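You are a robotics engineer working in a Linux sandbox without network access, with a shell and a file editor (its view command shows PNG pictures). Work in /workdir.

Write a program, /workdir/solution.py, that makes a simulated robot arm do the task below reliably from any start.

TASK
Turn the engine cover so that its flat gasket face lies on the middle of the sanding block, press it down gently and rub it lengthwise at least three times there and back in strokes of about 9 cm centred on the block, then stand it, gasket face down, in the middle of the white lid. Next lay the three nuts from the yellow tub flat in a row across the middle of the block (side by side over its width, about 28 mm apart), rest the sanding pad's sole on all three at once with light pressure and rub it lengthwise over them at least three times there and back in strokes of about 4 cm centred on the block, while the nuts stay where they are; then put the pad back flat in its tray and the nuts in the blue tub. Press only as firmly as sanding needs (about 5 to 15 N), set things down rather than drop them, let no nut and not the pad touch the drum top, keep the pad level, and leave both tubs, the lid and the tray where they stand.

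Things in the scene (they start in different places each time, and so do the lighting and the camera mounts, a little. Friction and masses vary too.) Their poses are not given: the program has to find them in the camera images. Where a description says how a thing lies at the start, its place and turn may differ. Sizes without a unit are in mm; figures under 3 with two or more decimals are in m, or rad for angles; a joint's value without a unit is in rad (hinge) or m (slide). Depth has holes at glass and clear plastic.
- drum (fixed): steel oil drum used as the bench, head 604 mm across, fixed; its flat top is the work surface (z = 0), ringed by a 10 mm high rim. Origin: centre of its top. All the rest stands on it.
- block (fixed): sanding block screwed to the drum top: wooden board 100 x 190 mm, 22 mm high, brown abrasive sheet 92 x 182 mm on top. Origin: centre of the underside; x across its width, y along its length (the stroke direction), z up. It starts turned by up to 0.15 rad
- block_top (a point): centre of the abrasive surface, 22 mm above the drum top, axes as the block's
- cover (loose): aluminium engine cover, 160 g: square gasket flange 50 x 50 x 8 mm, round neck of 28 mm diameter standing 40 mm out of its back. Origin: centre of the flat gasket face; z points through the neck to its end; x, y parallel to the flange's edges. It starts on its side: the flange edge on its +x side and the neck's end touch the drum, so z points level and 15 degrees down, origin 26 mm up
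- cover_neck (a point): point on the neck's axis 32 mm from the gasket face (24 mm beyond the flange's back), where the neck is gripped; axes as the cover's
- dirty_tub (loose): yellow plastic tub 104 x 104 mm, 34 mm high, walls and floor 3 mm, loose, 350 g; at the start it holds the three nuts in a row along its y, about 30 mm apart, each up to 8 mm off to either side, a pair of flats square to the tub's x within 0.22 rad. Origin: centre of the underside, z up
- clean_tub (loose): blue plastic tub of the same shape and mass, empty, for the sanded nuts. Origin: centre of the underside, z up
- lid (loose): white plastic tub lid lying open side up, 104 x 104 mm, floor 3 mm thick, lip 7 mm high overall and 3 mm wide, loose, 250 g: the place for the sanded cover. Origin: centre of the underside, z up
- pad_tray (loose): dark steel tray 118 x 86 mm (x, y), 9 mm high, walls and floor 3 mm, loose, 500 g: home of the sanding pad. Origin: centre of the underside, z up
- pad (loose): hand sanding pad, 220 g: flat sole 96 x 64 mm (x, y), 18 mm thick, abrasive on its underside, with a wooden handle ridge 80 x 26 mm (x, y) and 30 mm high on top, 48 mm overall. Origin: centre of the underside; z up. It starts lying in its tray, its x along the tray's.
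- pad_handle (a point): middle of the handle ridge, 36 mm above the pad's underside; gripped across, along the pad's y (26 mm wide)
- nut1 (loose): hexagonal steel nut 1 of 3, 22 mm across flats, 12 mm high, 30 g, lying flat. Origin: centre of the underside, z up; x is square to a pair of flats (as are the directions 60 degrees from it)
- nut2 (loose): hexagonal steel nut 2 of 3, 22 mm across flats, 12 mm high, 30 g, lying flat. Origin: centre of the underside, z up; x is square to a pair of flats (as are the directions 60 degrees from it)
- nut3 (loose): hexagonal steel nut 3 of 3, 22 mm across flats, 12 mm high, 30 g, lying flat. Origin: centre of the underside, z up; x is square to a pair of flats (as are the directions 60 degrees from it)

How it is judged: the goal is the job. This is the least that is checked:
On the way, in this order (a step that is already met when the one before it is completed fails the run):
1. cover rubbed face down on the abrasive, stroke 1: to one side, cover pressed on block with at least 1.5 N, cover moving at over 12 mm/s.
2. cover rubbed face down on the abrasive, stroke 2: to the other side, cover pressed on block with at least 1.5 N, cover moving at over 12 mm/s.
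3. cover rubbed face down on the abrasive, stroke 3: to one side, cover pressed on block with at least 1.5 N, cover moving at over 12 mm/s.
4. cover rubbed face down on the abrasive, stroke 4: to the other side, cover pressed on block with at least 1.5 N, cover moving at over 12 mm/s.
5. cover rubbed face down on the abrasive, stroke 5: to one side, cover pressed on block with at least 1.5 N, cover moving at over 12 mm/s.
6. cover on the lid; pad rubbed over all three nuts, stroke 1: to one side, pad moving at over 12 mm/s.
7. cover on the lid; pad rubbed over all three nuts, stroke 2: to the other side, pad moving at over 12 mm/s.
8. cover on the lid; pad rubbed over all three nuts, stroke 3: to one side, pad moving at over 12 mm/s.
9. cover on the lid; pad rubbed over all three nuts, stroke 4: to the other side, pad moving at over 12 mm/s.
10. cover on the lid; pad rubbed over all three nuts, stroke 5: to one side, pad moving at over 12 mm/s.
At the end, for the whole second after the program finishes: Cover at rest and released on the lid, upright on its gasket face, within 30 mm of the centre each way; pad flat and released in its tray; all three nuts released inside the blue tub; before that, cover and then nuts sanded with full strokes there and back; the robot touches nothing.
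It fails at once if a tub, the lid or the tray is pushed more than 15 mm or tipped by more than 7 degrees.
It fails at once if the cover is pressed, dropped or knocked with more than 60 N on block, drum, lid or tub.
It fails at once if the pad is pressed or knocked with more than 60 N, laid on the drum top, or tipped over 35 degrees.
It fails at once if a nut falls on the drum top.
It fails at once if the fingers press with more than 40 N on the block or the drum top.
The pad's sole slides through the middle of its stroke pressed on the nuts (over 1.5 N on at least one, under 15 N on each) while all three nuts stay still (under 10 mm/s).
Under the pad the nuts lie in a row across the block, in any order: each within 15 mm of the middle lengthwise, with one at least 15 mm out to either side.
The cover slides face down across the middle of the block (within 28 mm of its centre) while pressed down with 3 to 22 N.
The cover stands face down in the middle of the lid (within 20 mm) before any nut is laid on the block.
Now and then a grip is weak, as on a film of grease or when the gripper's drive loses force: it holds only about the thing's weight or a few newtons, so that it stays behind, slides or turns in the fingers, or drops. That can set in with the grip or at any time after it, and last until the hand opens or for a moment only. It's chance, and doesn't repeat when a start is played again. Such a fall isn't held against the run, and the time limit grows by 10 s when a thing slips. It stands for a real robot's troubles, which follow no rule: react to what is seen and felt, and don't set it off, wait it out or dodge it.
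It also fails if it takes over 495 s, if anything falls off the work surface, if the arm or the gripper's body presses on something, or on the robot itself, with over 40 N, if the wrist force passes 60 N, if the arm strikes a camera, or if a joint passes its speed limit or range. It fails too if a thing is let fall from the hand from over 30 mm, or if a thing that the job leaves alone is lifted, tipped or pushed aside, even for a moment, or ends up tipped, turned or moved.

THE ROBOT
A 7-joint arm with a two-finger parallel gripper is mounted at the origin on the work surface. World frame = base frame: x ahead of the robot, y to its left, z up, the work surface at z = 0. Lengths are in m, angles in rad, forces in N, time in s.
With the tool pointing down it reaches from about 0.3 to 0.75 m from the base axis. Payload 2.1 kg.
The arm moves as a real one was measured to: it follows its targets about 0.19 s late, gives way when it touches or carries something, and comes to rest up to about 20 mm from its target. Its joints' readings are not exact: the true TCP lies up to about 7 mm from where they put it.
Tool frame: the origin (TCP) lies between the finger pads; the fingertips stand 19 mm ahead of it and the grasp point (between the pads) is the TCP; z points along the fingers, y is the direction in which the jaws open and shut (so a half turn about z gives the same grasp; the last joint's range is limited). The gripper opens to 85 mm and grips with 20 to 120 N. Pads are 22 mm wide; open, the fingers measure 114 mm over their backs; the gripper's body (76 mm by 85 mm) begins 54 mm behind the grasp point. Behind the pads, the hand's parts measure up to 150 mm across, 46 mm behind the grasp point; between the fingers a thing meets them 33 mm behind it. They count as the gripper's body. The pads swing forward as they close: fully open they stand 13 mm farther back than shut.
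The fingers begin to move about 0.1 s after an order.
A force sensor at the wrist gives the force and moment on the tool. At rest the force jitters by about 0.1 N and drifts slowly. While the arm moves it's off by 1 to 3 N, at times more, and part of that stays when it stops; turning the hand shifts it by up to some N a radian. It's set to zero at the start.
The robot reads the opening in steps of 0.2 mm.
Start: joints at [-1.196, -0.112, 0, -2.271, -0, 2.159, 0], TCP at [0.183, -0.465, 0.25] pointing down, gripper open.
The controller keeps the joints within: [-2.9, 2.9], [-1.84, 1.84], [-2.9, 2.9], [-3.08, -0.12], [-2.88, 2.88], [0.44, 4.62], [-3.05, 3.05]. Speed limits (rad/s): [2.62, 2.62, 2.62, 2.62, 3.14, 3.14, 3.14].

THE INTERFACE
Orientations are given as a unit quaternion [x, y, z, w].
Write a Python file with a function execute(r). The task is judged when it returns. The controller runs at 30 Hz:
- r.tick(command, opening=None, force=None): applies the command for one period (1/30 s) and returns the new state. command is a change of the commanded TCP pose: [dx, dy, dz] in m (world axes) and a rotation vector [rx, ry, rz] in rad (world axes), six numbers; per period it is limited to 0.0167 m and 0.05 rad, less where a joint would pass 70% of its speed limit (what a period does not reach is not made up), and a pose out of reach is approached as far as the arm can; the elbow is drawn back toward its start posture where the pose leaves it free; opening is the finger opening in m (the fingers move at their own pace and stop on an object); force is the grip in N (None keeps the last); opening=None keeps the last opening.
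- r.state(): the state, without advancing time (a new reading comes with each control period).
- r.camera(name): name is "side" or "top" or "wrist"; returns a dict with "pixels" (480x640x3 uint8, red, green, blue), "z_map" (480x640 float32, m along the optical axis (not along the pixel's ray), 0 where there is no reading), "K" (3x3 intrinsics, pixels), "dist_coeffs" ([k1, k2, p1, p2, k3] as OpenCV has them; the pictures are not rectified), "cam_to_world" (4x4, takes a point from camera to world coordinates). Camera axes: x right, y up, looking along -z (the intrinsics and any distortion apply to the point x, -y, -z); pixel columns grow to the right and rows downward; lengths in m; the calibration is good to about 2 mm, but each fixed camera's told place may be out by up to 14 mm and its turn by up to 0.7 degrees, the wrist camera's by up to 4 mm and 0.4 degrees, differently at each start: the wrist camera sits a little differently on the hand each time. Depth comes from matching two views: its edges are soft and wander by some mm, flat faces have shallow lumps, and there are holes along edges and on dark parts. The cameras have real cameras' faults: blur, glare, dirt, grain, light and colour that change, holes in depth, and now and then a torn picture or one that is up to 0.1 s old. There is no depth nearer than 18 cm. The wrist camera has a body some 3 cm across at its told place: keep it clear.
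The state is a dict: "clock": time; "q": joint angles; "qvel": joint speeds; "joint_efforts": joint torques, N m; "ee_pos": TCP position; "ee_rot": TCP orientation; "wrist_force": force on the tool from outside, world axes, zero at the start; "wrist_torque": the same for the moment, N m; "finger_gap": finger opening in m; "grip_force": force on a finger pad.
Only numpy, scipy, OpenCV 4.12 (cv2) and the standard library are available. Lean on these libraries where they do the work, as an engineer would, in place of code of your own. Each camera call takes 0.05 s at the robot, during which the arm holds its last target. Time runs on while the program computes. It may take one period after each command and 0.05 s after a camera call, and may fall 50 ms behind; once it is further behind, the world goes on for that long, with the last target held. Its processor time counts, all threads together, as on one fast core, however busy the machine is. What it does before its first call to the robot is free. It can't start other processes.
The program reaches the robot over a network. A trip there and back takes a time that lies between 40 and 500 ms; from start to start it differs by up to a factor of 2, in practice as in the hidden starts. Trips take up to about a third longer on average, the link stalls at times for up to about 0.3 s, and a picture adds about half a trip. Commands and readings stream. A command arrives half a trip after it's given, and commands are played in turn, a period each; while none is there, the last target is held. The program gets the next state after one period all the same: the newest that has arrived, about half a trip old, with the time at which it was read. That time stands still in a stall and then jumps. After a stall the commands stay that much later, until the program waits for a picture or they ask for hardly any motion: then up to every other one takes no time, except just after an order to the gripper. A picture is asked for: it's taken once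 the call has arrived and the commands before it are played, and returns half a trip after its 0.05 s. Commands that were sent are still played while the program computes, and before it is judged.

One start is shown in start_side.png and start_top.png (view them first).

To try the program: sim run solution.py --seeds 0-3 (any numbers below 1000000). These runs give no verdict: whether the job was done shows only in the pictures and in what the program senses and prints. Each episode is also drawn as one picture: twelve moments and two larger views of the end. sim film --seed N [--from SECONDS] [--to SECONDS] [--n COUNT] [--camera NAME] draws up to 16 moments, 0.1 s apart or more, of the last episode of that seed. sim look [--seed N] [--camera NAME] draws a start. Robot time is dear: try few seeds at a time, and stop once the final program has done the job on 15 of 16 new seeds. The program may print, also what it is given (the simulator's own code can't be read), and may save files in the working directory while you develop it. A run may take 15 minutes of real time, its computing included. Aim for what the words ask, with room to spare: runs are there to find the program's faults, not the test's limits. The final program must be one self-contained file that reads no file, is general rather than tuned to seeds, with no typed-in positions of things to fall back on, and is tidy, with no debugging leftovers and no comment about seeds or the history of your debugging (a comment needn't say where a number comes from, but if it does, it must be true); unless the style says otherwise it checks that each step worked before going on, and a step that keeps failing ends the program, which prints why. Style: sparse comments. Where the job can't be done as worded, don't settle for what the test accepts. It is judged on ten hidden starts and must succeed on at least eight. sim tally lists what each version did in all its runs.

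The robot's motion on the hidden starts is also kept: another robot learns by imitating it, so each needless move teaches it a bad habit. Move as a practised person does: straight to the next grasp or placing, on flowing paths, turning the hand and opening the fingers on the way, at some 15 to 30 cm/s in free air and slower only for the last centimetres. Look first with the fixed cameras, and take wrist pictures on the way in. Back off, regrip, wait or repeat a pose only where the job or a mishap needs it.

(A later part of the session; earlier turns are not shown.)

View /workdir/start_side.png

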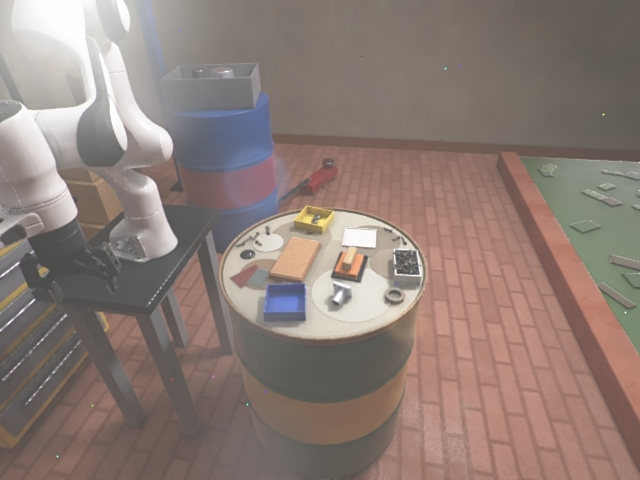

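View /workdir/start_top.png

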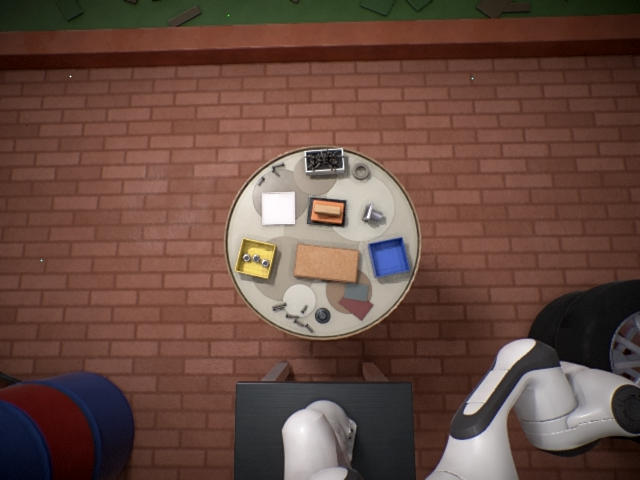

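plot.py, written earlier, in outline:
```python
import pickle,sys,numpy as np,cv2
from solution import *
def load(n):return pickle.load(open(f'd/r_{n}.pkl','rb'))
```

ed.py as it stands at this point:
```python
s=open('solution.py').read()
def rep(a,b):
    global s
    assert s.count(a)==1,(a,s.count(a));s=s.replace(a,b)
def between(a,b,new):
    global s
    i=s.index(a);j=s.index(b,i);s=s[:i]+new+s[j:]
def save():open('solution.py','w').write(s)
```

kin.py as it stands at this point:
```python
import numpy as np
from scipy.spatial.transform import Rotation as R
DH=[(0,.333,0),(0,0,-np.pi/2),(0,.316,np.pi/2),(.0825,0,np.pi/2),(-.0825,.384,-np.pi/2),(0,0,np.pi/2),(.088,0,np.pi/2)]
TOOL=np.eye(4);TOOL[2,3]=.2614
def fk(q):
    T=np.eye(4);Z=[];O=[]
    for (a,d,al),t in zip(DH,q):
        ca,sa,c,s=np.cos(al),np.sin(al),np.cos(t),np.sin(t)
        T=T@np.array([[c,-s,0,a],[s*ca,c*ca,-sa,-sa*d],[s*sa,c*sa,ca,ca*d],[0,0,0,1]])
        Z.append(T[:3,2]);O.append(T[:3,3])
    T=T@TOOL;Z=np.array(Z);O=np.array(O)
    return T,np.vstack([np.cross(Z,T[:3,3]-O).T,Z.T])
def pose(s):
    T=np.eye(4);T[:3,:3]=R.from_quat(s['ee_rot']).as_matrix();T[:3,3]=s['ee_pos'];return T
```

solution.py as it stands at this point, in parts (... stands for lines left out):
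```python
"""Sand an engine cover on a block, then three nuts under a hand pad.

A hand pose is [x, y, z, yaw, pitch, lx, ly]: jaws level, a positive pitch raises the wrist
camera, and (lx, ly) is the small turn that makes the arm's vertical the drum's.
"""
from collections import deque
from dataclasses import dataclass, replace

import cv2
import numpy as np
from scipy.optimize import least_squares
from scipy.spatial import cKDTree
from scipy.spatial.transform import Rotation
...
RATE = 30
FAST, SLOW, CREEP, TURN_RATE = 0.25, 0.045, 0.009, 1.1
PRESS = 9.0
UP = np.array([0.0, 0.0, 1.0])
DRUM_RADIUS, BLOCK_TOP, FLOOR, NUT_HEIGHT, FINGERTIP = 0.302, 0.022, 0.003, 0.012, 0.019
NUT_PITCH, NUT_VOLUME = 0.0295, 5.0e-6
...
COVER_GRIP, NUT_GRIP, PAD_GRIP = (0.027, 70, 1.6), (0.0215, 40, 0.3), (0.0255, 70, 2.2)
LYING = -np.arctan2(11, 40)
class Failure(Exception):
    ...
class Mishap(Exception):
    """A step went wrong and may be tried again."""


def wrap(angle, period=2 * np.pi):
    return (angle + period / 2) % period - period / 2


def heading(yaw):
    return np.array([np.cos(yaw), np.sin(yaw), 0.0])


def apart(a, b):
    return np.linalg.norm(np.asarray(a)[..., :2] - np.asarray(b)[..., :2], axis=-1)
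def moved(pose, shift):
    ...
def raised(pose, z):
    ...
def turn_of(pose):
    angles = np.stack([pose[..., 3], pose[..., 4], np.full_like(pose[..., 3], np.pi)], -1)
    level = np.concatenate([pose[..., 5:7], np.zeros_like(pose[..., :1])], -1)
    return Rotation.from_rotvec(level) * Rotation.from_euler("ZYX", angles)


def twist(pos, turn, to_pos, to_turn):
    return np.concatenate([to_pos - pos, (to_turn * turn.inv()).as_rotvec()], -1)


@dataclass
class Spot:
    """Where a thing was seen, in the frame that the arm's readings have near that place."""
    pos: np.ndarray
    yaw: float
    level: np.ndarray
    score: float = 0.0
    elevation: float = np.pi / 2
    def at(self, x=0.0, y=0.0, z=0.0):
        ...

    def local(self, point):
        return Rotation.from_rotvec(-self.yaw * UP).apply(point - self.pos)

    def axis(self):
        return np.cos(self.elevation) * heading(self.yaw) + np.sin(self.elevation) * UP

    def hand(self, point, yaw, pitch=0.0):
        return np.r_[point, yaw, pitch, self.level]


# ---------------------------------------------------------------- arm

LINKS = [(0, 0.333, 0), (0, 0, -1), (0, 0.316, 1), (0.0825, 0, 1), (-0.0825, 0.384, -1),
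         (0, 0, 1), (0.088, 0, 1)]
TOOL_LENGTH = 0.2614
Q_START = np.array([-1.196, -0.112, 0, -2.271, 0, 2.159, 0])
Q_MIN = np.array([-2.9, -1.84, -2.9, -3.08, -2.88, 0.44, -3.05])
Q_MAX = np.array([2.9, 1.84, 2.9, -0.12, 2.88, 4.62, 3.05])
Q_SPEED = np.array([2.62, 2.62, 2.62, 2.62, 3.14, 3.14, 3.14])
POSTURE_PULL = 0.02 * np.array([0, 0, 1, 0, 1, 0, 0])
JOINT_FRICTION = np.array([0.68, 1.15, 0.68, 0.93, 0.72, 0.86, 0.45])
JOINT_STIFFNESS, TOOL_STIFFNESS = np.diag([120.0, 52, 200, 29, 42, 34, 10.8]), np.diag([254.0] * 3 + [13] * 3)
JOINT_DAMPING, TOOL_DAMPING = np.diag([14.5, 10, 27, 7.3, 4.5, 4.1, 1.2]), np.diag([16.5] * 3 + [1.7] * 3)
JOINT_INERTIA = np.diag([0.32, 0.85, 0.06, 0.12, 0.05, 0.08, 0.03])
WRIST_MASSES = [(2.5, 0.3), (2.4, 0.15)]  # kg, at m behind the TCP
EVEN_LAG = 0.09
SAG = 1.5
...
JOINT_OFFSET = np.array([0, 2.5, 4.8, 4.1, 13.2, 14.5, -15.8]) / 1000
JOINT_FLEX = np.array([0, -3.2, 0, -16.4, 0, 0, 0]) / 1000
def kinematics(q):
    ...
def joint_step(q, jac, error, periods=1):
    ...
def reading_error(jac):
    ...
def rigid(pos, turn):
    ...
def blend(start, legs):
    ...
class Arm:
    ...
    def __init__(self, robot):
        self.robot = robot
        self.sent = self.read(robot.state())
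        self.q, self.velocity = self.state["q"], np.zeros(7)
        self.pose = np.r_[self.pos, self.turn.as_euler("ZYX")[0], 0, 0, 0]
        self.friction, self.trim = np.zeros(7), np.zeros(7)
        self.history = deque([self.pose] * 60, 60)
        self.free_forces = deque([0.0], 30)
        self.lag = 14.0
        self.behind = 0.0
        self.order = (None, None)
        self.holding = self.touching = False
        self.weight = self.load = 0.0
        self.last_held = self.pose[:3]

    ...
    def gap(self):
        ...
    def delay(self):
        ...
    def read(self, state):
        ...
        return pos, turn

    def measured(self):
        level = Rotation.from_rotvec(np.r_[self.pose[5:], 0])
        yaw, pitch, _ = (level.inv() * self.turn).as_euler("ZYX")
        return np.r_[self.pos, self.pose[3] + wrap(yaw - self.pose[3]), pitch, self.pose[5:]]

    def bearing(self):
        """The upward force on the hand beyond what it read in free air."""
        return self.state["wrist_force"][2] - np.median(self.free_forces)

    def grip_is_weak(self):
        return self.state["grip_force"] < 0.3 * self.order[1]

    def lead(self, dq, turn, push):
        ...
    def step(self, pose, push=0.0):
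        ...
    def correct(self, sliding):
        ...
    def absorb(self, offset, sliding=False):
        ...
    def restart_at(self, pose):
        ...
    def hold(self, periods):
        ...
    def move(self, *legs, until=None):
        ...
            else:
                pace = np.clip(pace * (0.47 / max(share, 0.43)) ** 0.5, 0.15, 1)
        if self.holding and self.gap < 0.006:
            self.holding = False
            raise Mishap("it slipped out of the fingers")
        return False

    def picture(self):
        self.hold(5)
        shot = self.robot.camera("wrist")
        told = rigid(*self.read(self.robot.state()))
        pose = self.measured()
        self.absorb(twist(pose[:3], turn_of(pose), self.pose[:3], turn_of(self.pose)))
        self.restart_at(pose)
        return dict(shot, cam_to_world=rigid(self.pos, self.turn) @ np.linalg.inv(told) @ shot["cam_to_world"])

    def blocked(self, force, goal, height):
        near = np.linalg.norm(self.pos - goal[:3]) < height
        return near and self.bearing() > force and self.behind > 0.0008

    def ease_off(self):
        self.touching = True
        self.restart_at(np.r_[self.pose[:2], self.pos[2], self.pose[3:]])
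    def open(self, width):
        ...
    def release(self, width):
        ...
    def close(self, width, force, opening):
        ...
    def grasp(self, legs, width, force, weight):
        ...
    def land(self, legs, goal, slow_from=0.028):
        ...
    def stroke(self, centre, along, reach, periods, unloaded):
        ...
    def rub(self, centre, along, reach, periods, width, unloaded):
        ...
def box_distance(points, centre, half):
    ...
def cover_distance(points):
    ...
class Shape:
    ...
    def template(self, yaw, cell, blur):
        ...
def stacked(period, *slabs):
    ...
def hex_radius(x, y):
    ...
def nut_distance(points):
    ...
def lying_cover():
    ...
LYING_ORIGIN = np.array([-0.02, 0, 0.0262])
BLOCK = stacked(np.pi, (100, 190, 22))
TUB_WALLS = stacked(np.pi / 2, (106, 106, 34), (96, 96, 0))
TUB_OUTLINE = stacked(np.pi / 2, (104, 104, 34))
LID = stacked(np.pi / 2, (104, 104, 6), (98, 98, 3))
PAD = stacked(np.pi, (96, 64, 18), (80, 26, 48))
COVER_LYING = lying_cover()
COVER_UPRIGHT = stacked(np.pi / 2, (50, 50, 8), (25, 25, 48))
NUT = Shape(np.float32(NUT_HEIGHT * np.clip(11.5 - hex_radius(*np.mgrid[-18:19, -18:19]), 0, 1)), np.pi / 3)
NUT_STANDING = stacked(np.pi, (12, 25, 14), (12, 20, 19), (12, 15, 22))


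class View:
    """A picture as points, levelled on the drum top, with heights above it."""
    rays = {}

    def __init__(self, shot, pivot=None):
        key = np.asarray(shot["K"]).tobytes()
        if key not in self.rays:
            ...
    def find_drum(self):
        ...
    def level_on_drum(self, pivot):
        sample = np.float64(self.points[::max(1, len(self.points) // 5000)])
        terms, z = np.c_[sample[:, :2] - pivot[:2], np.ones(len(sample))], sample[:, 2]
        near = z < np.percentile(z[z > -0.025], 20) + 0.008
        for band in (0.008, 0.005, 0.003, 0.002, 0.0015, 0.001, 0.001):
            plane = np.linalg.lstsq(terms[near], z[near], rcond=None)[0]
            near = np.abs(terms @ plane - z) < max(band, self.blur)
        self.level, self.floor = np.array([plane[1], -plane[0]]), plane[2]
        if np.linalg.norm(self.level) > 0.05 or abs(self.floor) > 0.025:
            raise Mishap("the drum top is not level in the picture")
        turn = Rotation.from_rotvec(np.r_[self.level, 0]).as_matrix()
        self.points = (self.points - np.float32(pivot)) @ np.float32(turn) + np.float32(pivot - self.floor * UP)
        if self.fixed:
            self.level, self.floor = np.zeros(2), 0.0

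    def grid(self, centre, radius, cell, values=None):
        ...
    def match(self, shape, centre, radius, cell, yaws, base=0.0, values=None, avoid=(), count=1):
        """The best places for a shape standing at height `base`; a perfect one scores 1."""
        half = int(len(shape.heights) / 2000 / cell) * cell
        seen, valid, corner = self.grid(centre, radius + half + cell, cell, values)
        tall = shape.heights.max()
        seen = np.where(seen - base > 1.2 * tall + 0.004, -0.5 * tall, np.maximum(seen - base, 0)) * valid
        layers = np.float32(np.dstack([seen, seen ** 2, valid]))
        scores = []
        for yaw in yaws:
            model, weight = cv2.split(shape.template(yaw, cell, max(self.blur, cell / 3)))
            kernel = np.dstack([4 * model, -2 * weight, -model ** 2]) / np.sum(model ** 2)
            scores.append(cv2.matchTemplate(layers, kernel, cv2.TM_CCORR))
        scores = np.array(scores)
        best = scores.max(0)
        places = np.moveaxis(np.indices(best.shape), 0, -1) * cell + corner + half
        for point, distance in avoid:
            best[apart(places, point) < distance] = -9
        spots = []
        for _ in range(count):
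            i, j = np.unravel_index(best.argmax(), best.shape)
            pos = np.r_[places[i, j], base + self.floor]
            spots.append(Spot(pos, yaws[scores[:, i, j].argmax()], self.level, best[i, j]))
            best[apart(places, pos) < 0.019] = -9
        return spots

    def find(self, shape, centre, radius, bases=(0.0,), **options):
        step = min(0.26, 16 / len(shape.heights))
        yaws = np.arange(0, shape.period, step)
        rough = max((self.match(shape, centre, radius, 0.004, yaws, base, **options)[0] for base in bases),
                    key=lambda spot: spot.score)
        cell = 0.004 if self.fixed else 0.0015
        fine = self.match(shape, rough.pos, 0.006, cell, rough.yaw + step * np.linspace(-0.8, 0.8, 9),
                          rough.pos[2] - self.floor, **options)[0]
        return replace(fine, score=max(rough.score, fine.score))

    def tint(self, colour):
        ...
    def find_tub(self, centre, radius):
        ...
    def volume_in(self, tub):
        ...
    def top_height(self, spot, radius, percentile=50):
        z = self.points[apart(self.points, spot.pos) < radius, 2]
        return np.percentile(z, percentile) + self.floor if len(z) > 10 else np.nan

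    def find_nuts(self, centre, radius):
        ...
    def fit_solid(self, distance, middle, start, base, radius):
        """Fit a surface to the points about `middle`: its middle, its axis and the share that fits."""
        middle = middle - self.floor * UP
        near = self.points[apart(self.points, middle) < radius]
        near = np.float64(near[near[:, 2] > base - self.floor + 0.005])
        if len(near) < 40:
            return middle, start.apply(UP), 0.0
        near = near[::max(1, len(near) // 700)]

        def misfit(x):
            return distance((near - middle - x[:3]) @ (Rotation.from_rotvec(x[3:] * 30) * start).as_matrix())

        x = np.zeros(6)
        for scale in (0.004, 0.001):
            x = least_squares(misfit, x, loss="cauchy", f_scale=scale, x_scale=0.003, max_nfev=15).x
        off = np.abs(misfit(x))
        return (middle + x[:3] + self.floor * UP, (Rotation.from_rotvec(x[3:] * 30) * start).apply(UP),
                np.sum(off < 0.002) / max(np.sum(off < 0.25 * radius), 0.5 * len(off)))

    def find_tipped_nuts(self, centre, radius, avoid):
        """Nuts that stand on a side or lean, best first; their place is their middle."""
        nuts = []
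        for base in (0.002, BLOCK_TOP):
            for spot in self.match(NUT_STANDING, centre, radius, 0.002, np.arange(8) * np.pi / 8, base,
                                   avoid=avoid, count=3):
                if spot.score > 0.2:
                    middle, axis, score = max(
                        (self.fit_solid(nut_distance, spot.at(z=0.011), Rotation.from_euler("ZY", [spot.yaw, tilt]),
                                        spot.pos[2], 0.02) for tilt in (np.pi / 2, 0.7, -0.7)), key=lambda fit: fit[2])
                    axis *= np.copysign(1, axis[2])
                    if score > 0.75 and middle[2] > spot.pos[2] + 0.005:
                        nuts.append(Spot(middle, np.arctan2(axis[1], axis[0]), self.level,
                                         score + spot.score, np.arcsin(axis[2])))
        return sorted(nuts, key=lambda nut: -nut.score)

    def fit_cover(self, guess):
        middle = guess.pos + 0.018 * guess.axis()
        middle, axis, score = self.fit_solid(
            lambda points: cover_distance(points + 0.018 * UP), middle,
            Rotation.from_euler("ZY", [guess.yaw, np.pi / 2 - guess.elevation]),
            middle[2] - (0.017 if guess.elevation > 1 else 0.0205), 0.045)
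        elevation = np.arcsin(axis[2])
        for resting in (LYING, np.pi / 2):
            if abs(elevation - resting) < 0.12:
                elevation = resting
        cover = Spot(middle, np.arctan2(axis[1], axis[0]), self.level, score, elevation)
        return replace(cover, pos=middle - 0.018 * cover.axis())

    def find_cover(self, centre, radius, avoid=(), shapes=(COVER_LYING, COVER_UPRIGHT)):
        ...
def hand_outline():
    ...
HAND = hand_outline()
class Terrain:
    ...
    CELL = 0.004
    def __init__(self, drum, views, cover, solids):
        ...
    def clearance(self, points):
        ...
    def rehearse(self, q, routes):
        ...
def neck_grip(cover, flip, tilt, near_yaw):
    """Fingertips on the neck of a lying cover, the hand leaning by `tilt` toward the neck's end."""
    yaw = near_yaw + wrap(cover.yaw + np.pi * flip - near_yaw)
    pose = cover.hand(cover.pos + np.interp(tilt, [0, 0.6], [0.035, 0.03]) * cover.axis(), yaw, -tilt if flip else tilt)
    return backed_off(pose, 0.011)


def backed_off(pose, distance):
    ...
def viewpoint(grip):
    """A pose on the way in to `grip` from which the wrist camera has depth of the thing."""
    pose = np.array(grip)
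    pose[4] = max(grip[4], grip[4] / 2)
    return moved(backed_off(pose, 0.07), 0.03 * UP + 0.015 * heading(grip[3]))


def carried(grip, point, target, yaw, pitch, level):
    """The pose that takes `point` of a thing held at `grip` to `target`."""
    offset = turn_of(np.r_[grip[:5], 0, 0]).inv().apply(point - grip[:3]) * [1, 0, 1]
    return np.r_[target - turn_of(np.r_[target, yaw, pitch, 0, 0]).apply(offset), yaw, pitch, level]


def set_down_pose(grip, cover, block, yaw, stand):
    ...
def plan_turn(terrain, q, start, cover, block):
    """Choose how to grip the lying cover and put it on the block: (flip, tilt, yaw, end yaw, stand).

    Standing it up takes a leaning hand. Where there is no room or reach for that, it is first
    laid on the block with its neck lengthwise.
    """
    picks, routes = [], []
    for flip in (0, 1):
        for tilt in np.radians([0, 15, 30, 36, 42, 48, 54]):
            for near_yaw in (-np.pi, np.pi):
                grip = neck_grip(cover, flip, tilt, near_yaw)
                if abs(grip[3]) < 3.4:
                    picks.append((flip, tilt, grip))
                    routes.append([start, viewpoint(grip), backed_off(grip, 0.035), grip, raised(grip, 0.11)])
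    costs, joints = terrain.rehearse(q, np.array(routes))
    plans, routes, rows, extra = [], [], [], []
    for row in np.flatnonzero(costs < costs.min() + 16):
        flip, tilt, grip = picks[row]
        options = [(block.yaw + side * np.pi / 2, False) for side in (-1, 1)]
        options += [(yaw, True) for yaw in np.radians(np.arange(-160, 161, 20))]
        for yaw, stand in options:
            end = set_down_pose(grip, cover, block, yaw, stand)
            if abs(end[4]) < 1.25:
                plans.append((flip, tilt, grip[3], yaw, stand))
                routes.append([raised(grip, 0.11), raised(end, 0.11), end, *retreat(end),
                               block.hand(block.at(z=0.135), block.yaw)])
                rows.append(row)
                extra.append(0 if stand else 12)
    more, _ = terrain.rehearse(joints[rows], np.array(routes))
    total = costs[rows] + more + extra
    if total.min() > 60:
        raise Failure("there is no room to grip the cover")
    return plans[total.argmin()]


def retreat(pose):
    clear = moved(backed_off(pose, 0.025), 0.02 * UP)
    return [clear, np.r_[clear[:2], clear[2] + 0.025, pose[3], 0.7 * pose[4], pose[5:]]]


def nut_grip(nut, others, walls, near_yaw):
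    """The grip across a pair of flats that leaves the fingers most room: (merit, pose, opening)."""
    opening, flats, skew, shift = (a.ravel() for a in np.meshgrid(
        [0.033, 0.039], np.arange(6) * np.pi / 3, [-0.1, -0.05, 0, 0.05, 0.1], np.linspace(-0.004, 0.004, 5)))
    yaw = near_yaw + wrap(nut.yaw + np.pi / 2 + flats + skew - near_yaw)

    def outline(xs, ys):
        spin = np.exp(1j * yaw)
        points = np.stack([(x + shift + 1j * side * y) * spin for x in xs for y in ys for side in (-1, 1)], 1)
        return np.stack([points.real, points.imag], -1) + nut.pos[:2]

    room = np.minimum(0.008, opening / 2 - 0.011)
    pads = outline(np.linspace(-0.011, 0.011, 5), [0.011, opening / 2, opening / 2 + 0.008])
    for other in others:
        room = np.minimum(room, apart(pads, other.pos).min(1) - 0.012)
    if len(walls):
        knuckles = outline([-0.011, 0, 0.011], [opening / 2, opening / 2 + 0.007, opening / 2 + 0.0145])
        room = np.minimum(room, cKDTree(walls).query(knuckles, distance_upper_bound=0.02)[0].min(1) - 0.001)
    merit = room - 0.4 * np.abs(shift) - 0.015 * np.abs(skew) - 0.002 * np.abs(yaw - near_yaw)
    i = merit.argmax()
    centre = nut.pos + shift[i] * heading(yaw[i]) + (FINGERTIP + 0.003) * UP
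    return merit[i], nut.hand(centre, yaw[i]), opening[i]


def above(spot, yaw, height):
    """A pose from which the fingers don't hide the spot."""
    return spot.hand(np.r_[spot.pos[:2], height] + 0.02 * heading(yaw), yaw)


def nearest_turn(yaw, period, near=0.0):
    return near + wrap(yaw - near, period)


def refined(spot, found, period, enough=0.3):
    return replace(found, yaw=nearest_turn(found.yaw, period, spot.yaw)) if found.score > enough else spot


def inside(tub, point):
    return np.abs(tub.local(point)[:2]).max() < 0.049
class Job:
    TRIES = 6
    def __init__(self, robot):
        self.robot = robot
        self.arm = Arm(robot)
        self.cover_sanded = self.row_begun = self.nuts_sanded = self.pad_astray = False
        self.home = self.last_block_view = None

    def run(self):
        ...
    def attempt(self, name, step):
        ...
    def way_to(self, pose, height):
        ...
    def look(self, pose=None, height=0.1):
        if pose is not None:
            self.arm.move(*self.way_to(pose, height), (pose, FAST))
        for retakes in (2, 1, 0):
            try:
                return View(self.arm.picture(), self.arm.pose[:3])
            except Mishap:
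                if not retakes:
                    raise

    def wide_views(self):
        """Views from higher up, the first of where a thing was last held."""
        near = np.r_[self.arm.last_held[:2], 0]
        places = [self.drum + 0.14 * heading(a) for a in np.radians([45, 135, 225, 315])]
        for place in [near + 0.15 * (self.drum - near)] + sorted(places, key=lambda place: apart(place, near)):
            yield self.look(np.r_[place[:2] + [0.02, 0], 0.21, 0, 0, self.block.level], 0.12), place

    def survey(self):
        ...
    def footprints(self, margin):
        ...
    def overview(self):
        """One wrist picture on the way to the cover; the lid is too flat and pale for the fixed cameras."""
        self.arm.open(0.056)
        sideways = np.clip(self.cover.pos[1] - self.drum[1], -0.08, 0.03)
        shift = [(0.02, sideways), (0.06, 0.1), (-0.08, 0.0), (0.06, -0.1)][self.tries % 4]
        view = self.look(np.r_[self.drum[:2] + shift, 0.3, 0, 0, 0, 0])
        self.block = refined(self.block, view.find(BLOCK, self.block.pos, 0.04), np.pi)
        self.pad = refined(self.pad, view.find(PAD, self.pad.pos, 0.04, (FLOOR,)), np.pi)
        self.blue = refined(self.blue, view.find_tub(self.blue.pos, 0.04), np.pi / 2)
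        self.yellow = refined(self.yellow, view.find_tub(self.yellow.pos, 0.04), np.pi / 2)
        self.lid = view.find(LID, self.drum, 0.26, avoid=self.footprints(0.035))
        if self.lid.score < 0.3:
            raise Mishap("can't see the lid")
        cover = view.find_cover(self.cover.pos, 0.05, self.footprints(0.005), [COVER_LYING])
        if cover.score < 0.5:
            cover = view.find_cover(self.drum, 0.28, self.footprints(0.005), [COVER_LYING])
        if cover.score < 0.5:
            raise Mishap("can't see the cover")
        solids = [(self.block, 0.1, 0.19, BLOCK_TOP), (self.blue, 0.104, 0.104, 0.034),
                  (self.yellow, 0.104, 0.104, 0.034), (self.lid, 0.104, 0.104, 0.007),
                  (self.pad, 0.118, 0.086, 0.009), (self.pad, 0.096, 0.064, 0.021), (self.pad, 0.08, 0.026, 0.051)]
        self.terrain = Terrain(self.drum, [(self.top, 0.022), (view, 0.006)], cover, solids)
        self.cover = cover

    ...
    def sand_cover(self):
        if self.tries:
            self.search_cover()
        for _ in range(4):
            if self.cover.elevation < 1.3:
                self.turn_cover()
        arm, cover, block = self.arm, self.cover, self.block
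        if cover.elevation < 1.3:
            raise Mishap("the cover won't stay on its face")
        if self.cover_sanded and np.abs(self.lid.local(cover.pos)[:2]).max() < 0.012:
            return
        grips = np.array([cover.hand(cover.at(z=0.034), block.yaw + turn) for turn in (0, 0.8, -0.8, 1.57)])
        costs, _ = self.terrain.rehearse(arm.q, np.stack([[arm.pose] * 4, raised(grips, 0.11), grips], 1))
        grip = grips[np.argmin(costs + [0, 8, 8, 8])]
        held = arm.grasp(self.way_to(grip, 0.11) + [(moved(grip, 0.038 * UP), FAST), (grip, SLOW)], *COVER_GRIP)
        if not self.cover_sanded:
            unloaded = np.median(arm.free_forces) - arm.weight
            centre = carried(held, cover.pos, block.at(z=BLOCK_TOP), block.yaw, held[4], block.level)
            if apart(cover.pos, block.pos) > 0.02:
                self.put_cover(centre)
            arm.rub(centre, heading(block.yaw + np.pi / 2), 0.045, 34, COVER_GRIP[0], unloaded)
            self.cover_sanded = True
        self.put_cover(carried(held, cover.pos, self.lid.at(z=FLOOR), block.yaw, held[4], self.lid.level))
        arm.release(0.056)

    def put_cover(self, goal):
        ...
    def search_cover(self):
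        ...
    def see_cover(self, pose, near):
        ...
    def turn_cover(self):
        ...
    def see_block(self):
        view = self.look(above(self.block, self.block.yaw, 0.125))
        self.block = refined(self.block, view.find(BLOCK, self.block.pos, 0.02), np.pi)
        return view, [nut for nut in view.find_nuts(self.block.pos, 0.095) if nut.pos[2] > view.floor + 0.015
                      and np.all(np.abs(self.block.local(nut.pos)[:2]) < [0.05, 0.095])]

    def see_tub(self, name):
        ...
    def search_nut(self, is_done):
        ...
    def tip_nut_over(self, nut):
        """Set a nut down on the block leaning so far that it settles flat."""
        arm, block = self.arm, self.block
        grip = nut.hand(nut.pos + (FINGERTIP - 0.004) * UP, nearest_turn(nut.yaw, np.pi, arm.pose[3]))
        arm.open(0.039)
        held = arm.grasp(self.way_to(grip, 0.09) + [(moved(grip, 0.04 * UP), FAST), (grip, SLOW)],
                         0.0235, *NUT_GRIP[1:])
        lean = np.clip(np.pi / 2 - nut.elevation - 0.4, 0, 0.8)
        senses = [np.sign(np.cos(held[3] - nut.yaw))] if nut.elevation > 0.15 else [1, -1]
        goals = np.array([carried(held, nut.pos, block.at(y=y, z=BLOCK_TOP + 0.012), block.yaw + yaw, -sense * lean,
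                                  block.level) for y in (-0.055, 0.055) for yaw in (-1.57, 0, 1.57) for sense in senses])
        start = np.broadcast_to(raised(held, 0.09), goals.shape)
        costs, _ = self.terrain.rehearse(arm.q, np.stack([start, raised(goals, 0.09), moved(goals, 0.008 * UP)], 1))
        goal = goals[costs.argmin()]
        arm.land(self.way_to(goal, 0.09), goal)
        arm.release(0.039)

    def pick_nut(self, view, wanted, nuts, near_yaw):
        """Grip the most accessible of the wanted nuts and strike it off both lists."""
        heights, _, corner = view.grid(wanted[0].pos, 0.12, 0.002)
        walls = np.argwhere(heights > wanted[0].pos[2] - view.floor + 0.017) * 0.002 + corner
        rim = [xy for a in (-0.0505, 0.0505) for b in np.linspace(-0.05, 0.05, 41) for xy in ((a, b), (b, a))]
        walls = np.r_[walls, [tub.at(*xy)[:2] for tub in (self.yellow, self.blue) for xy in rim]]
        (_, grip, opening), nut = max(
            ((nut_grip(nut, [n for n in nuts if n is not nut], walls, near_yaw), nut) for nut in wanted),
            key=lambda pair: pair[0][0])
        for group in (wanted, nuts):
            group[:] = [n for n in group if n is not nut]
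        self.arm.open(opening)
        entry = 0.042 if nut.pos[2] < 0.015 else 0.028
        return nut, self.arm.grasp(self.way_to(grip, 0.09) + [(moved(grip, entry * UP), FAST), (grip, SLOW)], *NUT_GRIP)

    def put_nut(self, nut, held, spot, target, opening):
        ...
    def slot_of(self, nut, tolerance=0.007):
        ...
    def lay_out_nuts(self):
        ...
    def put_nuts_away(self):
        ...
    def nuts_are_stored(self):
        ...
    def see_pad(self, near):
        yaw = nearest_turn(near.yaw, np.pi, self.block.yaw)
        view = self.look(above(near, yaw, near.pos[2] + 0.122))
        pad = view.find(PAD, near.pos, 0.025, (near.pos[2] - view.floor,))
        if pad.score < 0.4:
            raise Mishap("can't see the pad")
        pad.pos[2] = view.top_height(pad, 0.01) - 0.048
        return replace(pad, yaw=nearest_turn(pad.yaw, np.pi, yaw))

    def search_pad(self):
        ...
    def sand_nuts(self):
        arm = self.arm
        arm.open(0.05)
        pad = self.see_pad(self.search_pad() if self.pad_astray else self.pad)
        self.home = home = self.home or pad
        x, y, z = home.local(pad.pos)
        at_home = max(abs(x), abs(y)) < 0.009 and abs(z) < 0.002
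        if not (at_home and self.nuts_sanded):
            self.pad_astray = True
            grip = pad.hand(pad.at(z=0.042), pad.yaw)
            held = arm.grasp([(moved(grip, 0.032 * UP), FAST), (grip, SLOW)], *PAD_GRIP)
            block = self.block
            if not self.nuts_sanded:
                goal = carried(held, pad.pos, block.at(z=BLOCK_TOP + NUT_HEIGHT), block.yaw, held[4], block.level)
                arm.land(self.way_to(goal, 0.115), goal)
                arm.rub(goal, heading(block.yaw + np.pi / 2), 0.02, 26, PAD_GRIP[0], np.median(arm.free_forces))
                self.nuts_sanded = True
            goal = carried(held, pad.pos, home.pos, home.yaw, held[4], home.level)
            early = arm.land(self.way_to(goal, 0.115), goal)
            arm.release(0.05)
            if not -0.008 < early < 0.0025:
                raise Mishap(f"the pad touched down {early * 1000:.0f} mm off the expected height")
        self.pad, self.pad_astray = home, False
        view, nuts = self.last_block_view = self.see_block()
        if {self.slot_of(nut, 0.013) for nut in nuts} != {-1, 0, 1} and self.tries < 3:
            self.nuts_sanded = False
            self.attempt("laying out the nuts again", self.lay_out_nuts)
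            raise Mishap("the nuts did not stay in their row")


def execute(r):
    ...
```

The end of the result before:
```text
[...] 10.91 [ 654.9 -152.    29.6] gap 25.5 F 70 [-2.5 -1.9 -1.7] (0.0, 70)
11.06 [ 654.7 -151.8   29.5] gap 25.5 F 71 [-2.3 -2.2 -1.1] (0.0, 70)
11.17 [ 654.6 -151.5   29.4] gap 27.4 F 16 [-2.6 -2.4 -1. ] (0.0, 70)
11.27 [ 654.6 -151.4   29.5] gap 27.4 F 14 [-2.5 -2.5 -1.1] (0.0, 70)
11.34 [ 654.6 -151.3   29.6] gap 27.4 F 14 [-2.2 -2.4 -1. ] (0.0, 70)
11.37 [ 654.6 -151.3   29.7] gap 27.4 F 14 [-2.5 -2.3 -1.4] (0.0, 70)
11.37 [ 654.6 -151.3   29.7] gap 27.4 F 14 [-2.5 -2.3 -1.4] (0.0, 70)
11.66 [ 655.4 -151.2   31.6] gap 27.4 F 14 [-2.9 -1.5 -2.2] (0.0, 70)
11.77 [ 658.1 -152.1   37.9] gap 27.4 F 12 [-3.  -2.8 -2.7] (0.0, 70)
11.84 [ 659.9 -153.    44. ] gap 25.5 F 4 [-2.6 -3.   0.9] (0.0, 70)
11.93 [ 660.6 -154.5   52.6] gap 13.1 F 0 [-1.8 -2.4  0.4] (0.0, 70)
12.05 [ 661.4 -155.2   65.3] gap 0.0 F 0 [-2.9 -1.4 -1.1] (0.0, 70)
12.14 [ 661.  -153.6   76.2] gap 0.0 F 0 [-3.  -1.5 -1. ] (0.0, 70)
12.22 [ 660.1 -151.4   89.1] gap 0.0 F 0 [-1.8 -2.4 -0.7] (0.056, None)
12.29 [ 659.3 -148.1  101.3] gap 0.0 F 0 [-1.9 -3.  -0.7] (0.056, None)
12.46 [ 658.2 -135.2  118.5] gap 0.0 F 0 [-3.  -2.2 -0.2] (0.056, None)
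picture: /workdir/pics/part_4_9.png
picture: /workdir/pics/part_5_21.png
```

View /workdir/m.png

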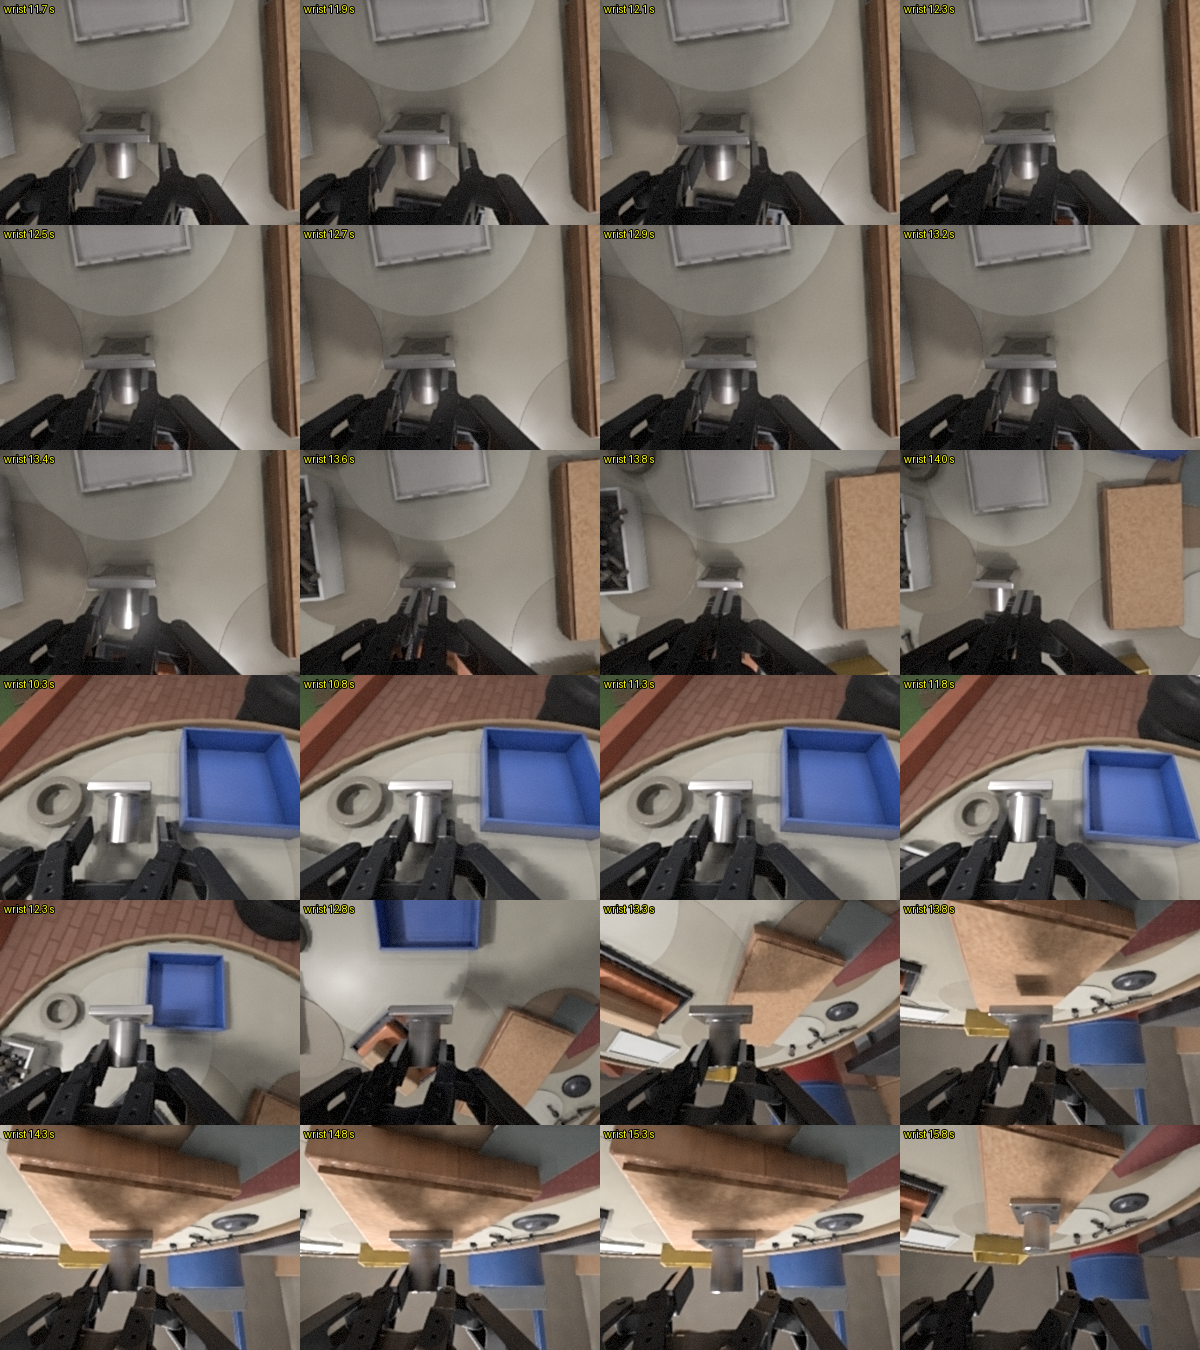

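```bash
cd /workdir; cat > p12.py <<'E'
from plot import *
np.set_printoptions(precision=2,suppress=True,linewidth=200)
for n in sys.argv[1:]:
    L,P,E,S=load(n);print(n)
    for c in P[1:]:
        V=View(c,c['tcp']);r=L[c['i']-1]['ref'];lv=Rotation.from_rotvec(-r[3]*UP).apply(np.r_[V.level,0])
        print('  ',r[:5],'floor %.1f'%(V.floor*1e3),np.degrees(lv[:2]))
E
OMP_NUM_THREADS=1 python3 p12.py 9913 7081 9525 6079
```

```text
9913
   [0.59 0.02 0.3  0.   0.  ] floor 1.2 [0.04 0.22]
   [0.65 0.09 0.13 1.51 0.26] floor 2.5 [-0.14  0.12]
   [0.66 0.04 0.21 0.   0.  ] floor 1.4 [-0.04  0.09]
   [0.65 0.1  0.13 1.55 0.26] floor 2.4 [-0.15  0.15]
   [0.46 0.03 0.14 1.66 0.  ] floor 1.5 [-0.01  0.29]
   [0.44 0.1  0.12 1.68 0.94] floor 3.6 [-0.2   0.27]
   [0.48 0.   0.14 0.08 0.  ] floor 1.9 [-0.14  0.49]
   [ 0.49  0.19  0.11 -1.35  0.  ] floor 1.3 [-0.02 -0.18]
   [0.48 0.01 0.12 0.08 0.  ] floor 1.9 [-0.12  0.49]
   [0.64 0.18 0.13 1.41 0.  ] floor 1.4 [-0.12  0.49]
   [0.48 0.01 0.12 0.08 0.  ] floor 1.9 [-0.13  0.49]
   [ 0.48 -0.19  0.11 -0.18  0.  ] floor 1.2 [0.19 0.32]
   [ 0.48 -0.19  0.11 -0.18  0.  ] floor 1.1 [0.21 0.29]
7081
   [0.57 0.04 0.3  0.   0.  ] floor 0.0 [ 0.29 -0.06]
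   [0.7  0.19 0.13 1.23 0.  ] floor -0.2 [0.14 0.21]
   [0.48 0.01 0.14 1.43 0.  ] floor -0.2 [ 0.22 -0.07]
   [0.48 0.08 0.12 1.48 0.94] floor 0.9 [-0.09 -0.23]
   [ 0.49 -0.01  0.14 -0.14  0.  ] floor 0.2 [ 0.19 -0.01]
   [ 0.51  0.18  0.11 -0.54  0.  ] floor -0.4 [ 0.05 -0.17]
   [ 0.5  -0.01  0.12 -0.14  0.  ] floor 0.0 [ 0.22 -0.  ]
   [ 0.71 -0.15  0.13  0.68  0.  ] floor -0.5 [ 0.46 -0.18]
   [ 0.5  -0.01  0.12 -0.14  0.  ] floor 0.1 [ 0.22 -0.01]
   [ 0.52 -0.19  0.11  0.    0.  ] floor -0.5 [ 0.52 -0.08]
   [ 0.52 -0.2   0.11  0.    0.  ] floor -0.5 [ 0.51 -0.1 ]
9525
   [ 0.57 -0.09  0.3   0.    0.  ] floor 3.0 [ 0.14 -0.17]
   [ 0.52 -0.25  0.13  0.7  -0.31] floor 2.4 [ 0.14 -0.25]
   [ 0.55 -0.22  0.21  0.    0.  ] floor 2.5 [ 0.27 -0.21]
   [ 0.52 -0.26  0.13  0.74 -0.31] floor 2.4 [ 0.15 -0.27]
   [ 0.45 -0.12  0.14 -0.04  0.  ] floor 3.0 [ 0.27 -0.01]
   [ 0.61 -0.15  0.11 -0.66  0.  ] floor 2.8 [ 0.32 -0.14]
   [ 0.45 -0.12  0.12 -0.04  0.  ] floor 2.9 [0.3  0.04]
   [ 0.65  0.16  0.13 -1.    0.  ] floor 3.0 [-0.04 -0.32]
   [ 0.45 -0.12  0.12 -0.04  0.  ] floor 3.0 [0.27 0.04]
   [ 0.43  0.12  0.11 -0.28  0.  ] floor 2.9 [-0.05 -0.22]
   [ 0.43  0.12  0.11 -0.28  0.  ] floor 2.9 [-0.1  -0.23]
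6079
   [ 0.59 -0.07  0.3   0.    0.  ] floor -1.1 [ 0.31 -0.06]
   [ 0.66 -0.05  0.1   1.91  0.84] floor 2.6 [ 0.02 -0.09]
   [ 0.45 -0.01  0.14 -0.12  0.  ] floor -0.2 [0.27 0.08]
   [0.49 0.23 0.11 1.37 0.  ] floor -0.3 [0.09 0.22]
   [ 0.45 -0.    0.12 -0.12  0.  ] floor -0.1 [0.2  0.22]
   [ 0.62 -0.    0.12 -0.6   0.  ] floor 0.1 [ 0.35 -0.1 ]
   [ 0.45 -0.    0.12 -0.12  0.  ] floor -0.0 [0.22 0.16]
   [ 0.62 -0.19  0.11  0.26  0.  ] floor -0.2 [ 0.31 -0.22]
   [ 0.62 -0.19  0.11  0.26  0.  ] floor -0.3 [ 0.35 -0.18]
```

```bash
cd /workdir; cp solution.py v2.py; python3 - <<'E'
import ed,re
from ed import rep,between
between('A hand pose is','"""\nfrom coll','A hand pose is [x, y, z, yaw, pitch]: the jaws stay level, and a positive pitch raises the wrist camera.\n')
between("    level = np.concatenate([pose[..., 5:7]","\n\ndef twist",'    return Rotation.from_euler("ZYX", angles)\n')
rep('''    """Where a thing was seen, in the frame that the arm's readings have near that place."""''','''    """Where a thing was seen: its origin, and the heading and elevation of its axis."""''')
rep("    level: np.ndarray\n","")
rep('''
    def hand(self, point, yaw, pitch=0.0):
        return np.r_[point, yaw, pitch, self.level]
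''','')
rep('as_euler("ZYX")[0], 0, 0, 0]','as_euler("ZYX")[0], 0]')
between("        level = Rotation.from_rotvec(np.r_[self.pose[5:]","\n    def bearing",'''        yaw, pitch, _ = self.turn.as_euler("ZYX")
        return np.r_[self.pos, nearest_turn(yaw, 2 * np.pi, self.pose[3]), pitch]
''')
between("def nearest_turn","def refined","")
rep("def heading(",'''def nearest_turn(yaw, period, near=0.0):
    return near + wrap(yaw - near, period)


def heading(''')
between("    def picture(self)","    def blocked",'''    def picture(self):
        """A wrist picture, the hand's pose when it was taken, and the camera's told place on the hand."""
        self.hold(5)
        shot = self.robot.camera("wrist")
        told = rigid(*self.read(self.robot.state()))
        pose = self.measured()
        self.absorb(twist(pose[:3], turn_of(pose), self.pose[:3], turn_of(self.pose)))
        self.restart_at(pose)
        return shot, rigid(self.pos, self.turn), np.linalg.inv(told) @ shot["cam_to_world"]

''')
rep("class View:",'''def fingertip_error(shot, mount, gap):
    """How far from their true places (tool x, y) the fingertips appear, as outlines without depth."""
    hole = cv2.medianBlur(np.uint8(shot["z_map"] < 0.17), 5)
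    tip = FINGERTIP - 0.057 + np.sqrt(0.057 ** 2 - (gap / 2 - 0.006) ** 2)
    probe = np.linspace(-0.006, 0.006, 30)

    def overhang(x, y):
        points = np.stack(np.broadcast_arrays(x, y, tip), -1)
        seen = (points.reshape(-1, 3) - mount[:3, 3]) @ mount[:3, :3] * [1, -1, -1]
        pixels = cv2.projectPoints(seen, np.zeros(3), np.zeros(3), np.array(shot["K"]), np.array(shot["dist_coeffs"]))[0]
        u, v = np.rint(pixels[:, 0]).astype(int).T
        return 0.012 * (np.median(hole[v, u].reshape(points.shape[:2]).mean(1)) - 0.5)

    inner = [overhang(np.linspace(-0.005, 0.005, 7)[:, None], side * (gap / 2 + probe)) for side in (-1, 1)]
    front = [overhang(probe - 0.011, side * (gap / 2 + np.linspace(0.0025, 0.005, 4)[:, None])) for side in (-1, 1)]
    return np.array([np.mean(inner) - np.mean(front), (inner[0] - inner[1]) / 2])


class View:''')
between("        self.level, self.floor = np.array([plane[1]","    def grid",'''        tilt, self.floor = np.array([plane[1], -plane[0], 0]), plane[2]
        if np.linalg.norm(tilt) > 0.05 or abs(self.floor) > 0.025:
            raise Mishap("the drum top is not level in the picture")
        turn = np.float32(Rotation.from_rotvec(tilt).as_matrix())
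        self.points = (self.points - np.float32(pivot)) @ turn + np.float32(pivot - self.floor * UP)

''')
s=ed.s
for a,b in [("base + self.floor]","base]"),(", self.level, best",", best"),("rough.pos[2] - self.floor","rough.pos[2]"),(" + self.floor if len"," if len"),
 ("        middle = middle - self.floor * UP\n",""),("base - self.floor + 0.005","base + 0.005"),(" + self.floor * UP, (Rot",", (Rot"),(", self.level,\n",",\n"),(", self.level, score",", score"),
 ("cover.hand(cover.pos + np.interp(tilt, [0, 0.6], [0.035, 0.03]) * cover.axis(), yaw, -tilt if flip else tilt)","np.r_[cover.pos + np.interp(tilt, [0, 0.6], [0.035, 0.03]) * cover.axis(), yaw, -tilt if flip else tilt]"),
 ("target, yaw, pitch, level):","target, yaw, pitch):"),("turn_of(np.r_[grip[:5], 0, 0])","turn_of(grip)"),("yaw, pitch, 0, 0]).apply(offset), yaw, pitch, level]","yaw, pitch]).apply(offset), yaw, pitch]"),
 ("block.hand(block.at(z=0.135), block.yaw)","above(block, block.yaw, 0.135)"),("0.7 * pose[4], pose[5:]]","0.7 * pose[4]]"),("nut.hand(centre, yaw[i])","np.r_[centre, yaw[i], 0]"),
 ("spot.hand(np.r_[spot.pos[:2], height] + 0.02 * heading(yaw), yaw)","np.r_[spot.pos[:2] + 0.02 * heading(yaw)[:2], height, yaw, 0]"),
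 ("0.21, 0, 0, self.block.level]","0.21, 0, 0]"),("0.3, 0, 0, 0, 0]","0.3, 0, 0]"),("cover.hand(cover.at(z=0.034), block.yaw + turn)","np.r_[cover.at(z=0.034), block.yaw + turn, 0]"),
 ("view.floor + 0.015","0.015"),("nut.hand(nut.pos + (FINGERTIP - 0.004) * UP, nearest_turn(nut.yaw, np.pi, arm.pose[3]))","np.r_[nut.at(z=FINGERTIP - 0.004), nearest_turn(nut.yaw, np.pi, arm.pose[3]), 0]"),
 ("-sense * lean,\n                                  block.level) for","-sense * lean)\n                          for"),(" - view.floor + 0.017"," + 0.017"),("(near.pos[2] - view.floor,)","(near.pos[2],)"),("pad.hand(pad.at(z=0.042), pad.yaw)","np.r_[pad.at(z=0.042), pad.yaw, 0]"),
 ('< 0.3 * self.order[1]','< 0.7 * self.order[1]')]:
    assert a in s,a;s=s.replace(a,b)
s=re.sub(r", (block|self\.lid|spot|home)\.level\)",")",s)
ed.s=s
rep('''                return View(self.arm.picture(), self.arm.pose[:3])
''','''                return self.wrist_view()
''')
rep("    def wide_views(",'''    def wrist_view(self):
        """Each picture also tells where the camera really sits: by the fingertips and the drum's height."""
        shot, hand, mount = self.arm.picture()
        shift = np.median(self.mount_shifts or [np.zeros(3)], 0)
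        mount[:3, 3] += shift
        view = View(dict(shot, cam_to_world=hand @ mount), hand[:3, 3])
        if abs(self.arm.pose[4]) < 0.05 and not self.arm.holding and self.arm.gap > 0.025:
            mount[2, 3] += view.floor
            step = np.r_[-fingertip_error(shot, mount, self.arm.gap), view.floor]
            self.mount_shifts.append(shift + step)
            view.points += np.float32(hand[:3, :2] @ (np.median(self.mount_shifts, 0) - shift)[:2])
        return view

    def wide_views(''')
rep("        self.home = self.last_block_view = None\n","        self.home = self.last_block_view = None\n        self.mount_shifts = []\n")
ed.save()
E
grep -n "level\|floor" solution.py
cat > p13.py <<'E'
from plot import *
import kin
np.set_printoptions(precision=1,suppress=True,linewidth=200)
class Rb:
    def state(s):return s.s
    def camera(s,n):return dict(s.c,cam_to_world=s.c.get('told',s.c['cam_to_world']))
    def tick(s,*a):return s.s
def job(P):
    r=Rb();r.s=P[0]['s'];return r,Job(r)
def view(r,j,c,L):
    r.c=c;r.s=c['s'];j.arm.read(r.s);j.arm.pose=j.arm.measured();j.arm.holding=c['s']['grip_force']>1;return j.wrist_view()
if __name__=='__main__':
  for n in sys.argv[1:]:
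    L,P,E,S=load(n);r,j=job(P);o=[]
    for c in P[1:14]:
        V=view(r,j,c,L)
        if abs(j.arm.pose[4])>.2:o.append(round(V.floor*1e3,1))
    print(n,'tilted floors',*o);print(np.array(j.mount_shifts).T*1e3)
E
OMP_NUM_THREADS=1 python3 p13.py 9913 7081 9525 6079 8065 5114 6259 1896
```

```text
3:A hand pose is [x, y, z, yaw, pitch]: the jaws stay level, and a positive pitch raises the wrist camera.
510:    """A picture as points, levelled on the drum top, with heights above it."""
533:        self.level_on_drum(pivot)
545:    def level_on_drum(self, pivot):
552:        tilt, self.floor = np.array([plane[1], -plane[0], 0]), plane[2]
553:        if np.linalg.norm(tilt) > 0.05 or abs(self.floor) > 0.025:
554:            raise Mishap("the drum top is not level in the picture")
556:        self.points = (self.points - np.float32(pivot)) @ turn + np.float32(pivot - self.floor * UP)
926:            mount[2, 3] += view.floor
927:            step = np.r_[-fingertip_error(shot, mount, self.arm.gap), view.floor]
9913 tilted floors 1.3 1.1 2.7
[[-0.3  0.4  0.   0.2  0.  -0.7  0.6  0.3 -0.3]
 [ 3.8  2.8  2.7  3.   2.5  2.   2.8  3.6  2.4]
 [ 1.2  1.4  1.5  1.9  1.3  1.9  1.3  1.9  1.1]]
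7081 tilted floors 2.4
[[-2.4 -0.9 -1.7 -2.5 -3.  -2.6 -2.1 -3.  -2. ]
 [ 3.4  2.4  3.5  2.8  2.3  1.8  2.6  2.6  1.6]
 [ 0.  -0.3 -0.2  0.1 -0.4 -0.  -0.5  0.1 -0.6]]
9525 tilted floors -0.9 -0.6
[[-1.2 -0.9 -1.1 -1.3 -1.1 -0.9 -2.  -1.6]
 [ 1.4  0.8  0.3  0.4  0.2  0.6  0.7  0.2]
 [ 3.   2.5  3.   2.8  2.9  3.   3.   2.9]]
6079 tilted floors 3.5
[[-0.3  1.   1.2  1.   1.3  0.3  2.3]
 [ 1.8  0.6  0.6  0.8  0.7  0.7  1.5]
 [-1.1 -0.2 -0.3 -0.1  0.1 -0.  -0.3]]
8065 tilted floors -0.7
[[-3.7 -0.6 -0.  -1.1  2.4 -1.8 -4.9]
 [ 5.8  2.6  2.   1.8  2.3  2.1 -0.2]
 [ 2.4  3.2  2.8  3.   3.   3.1  2.6]]
5114 tilted floors 0.0 0.2
[[-0.2  1.1  0.5  0.1 -0.3 -0.1 -0.3 -0.6]
 [ 1.2  0.6 -0.1  0.  -0.3  0.2  0.7 -1. ]
 [ 1.7  1.6  2.1  1.7  2.   1.6  2.1  1.3]]
6259 tilted floors 0.0
[[-0.2 -0.5 -1.1 -0.6 -1.9 -1.3 -1.1]
 [ 0.2 -0.4 -0.1 -0.5  0.1 -0.1 -1.1]
 [ 0.9  1.6  1.2  1.5  0.8  1.7  1. ]]
1896 tilted floors -0.5
[[-1.8 -2.  -3.4 -1.9 -1.5 -2.  -3.3]
 [-0.4 -1.4 -1.5 -2.  -1.4 -1.  -2. ]
 [-0.4 -0.2 -1.1 -0.1 -0.3  0.2 -1.1]]
```

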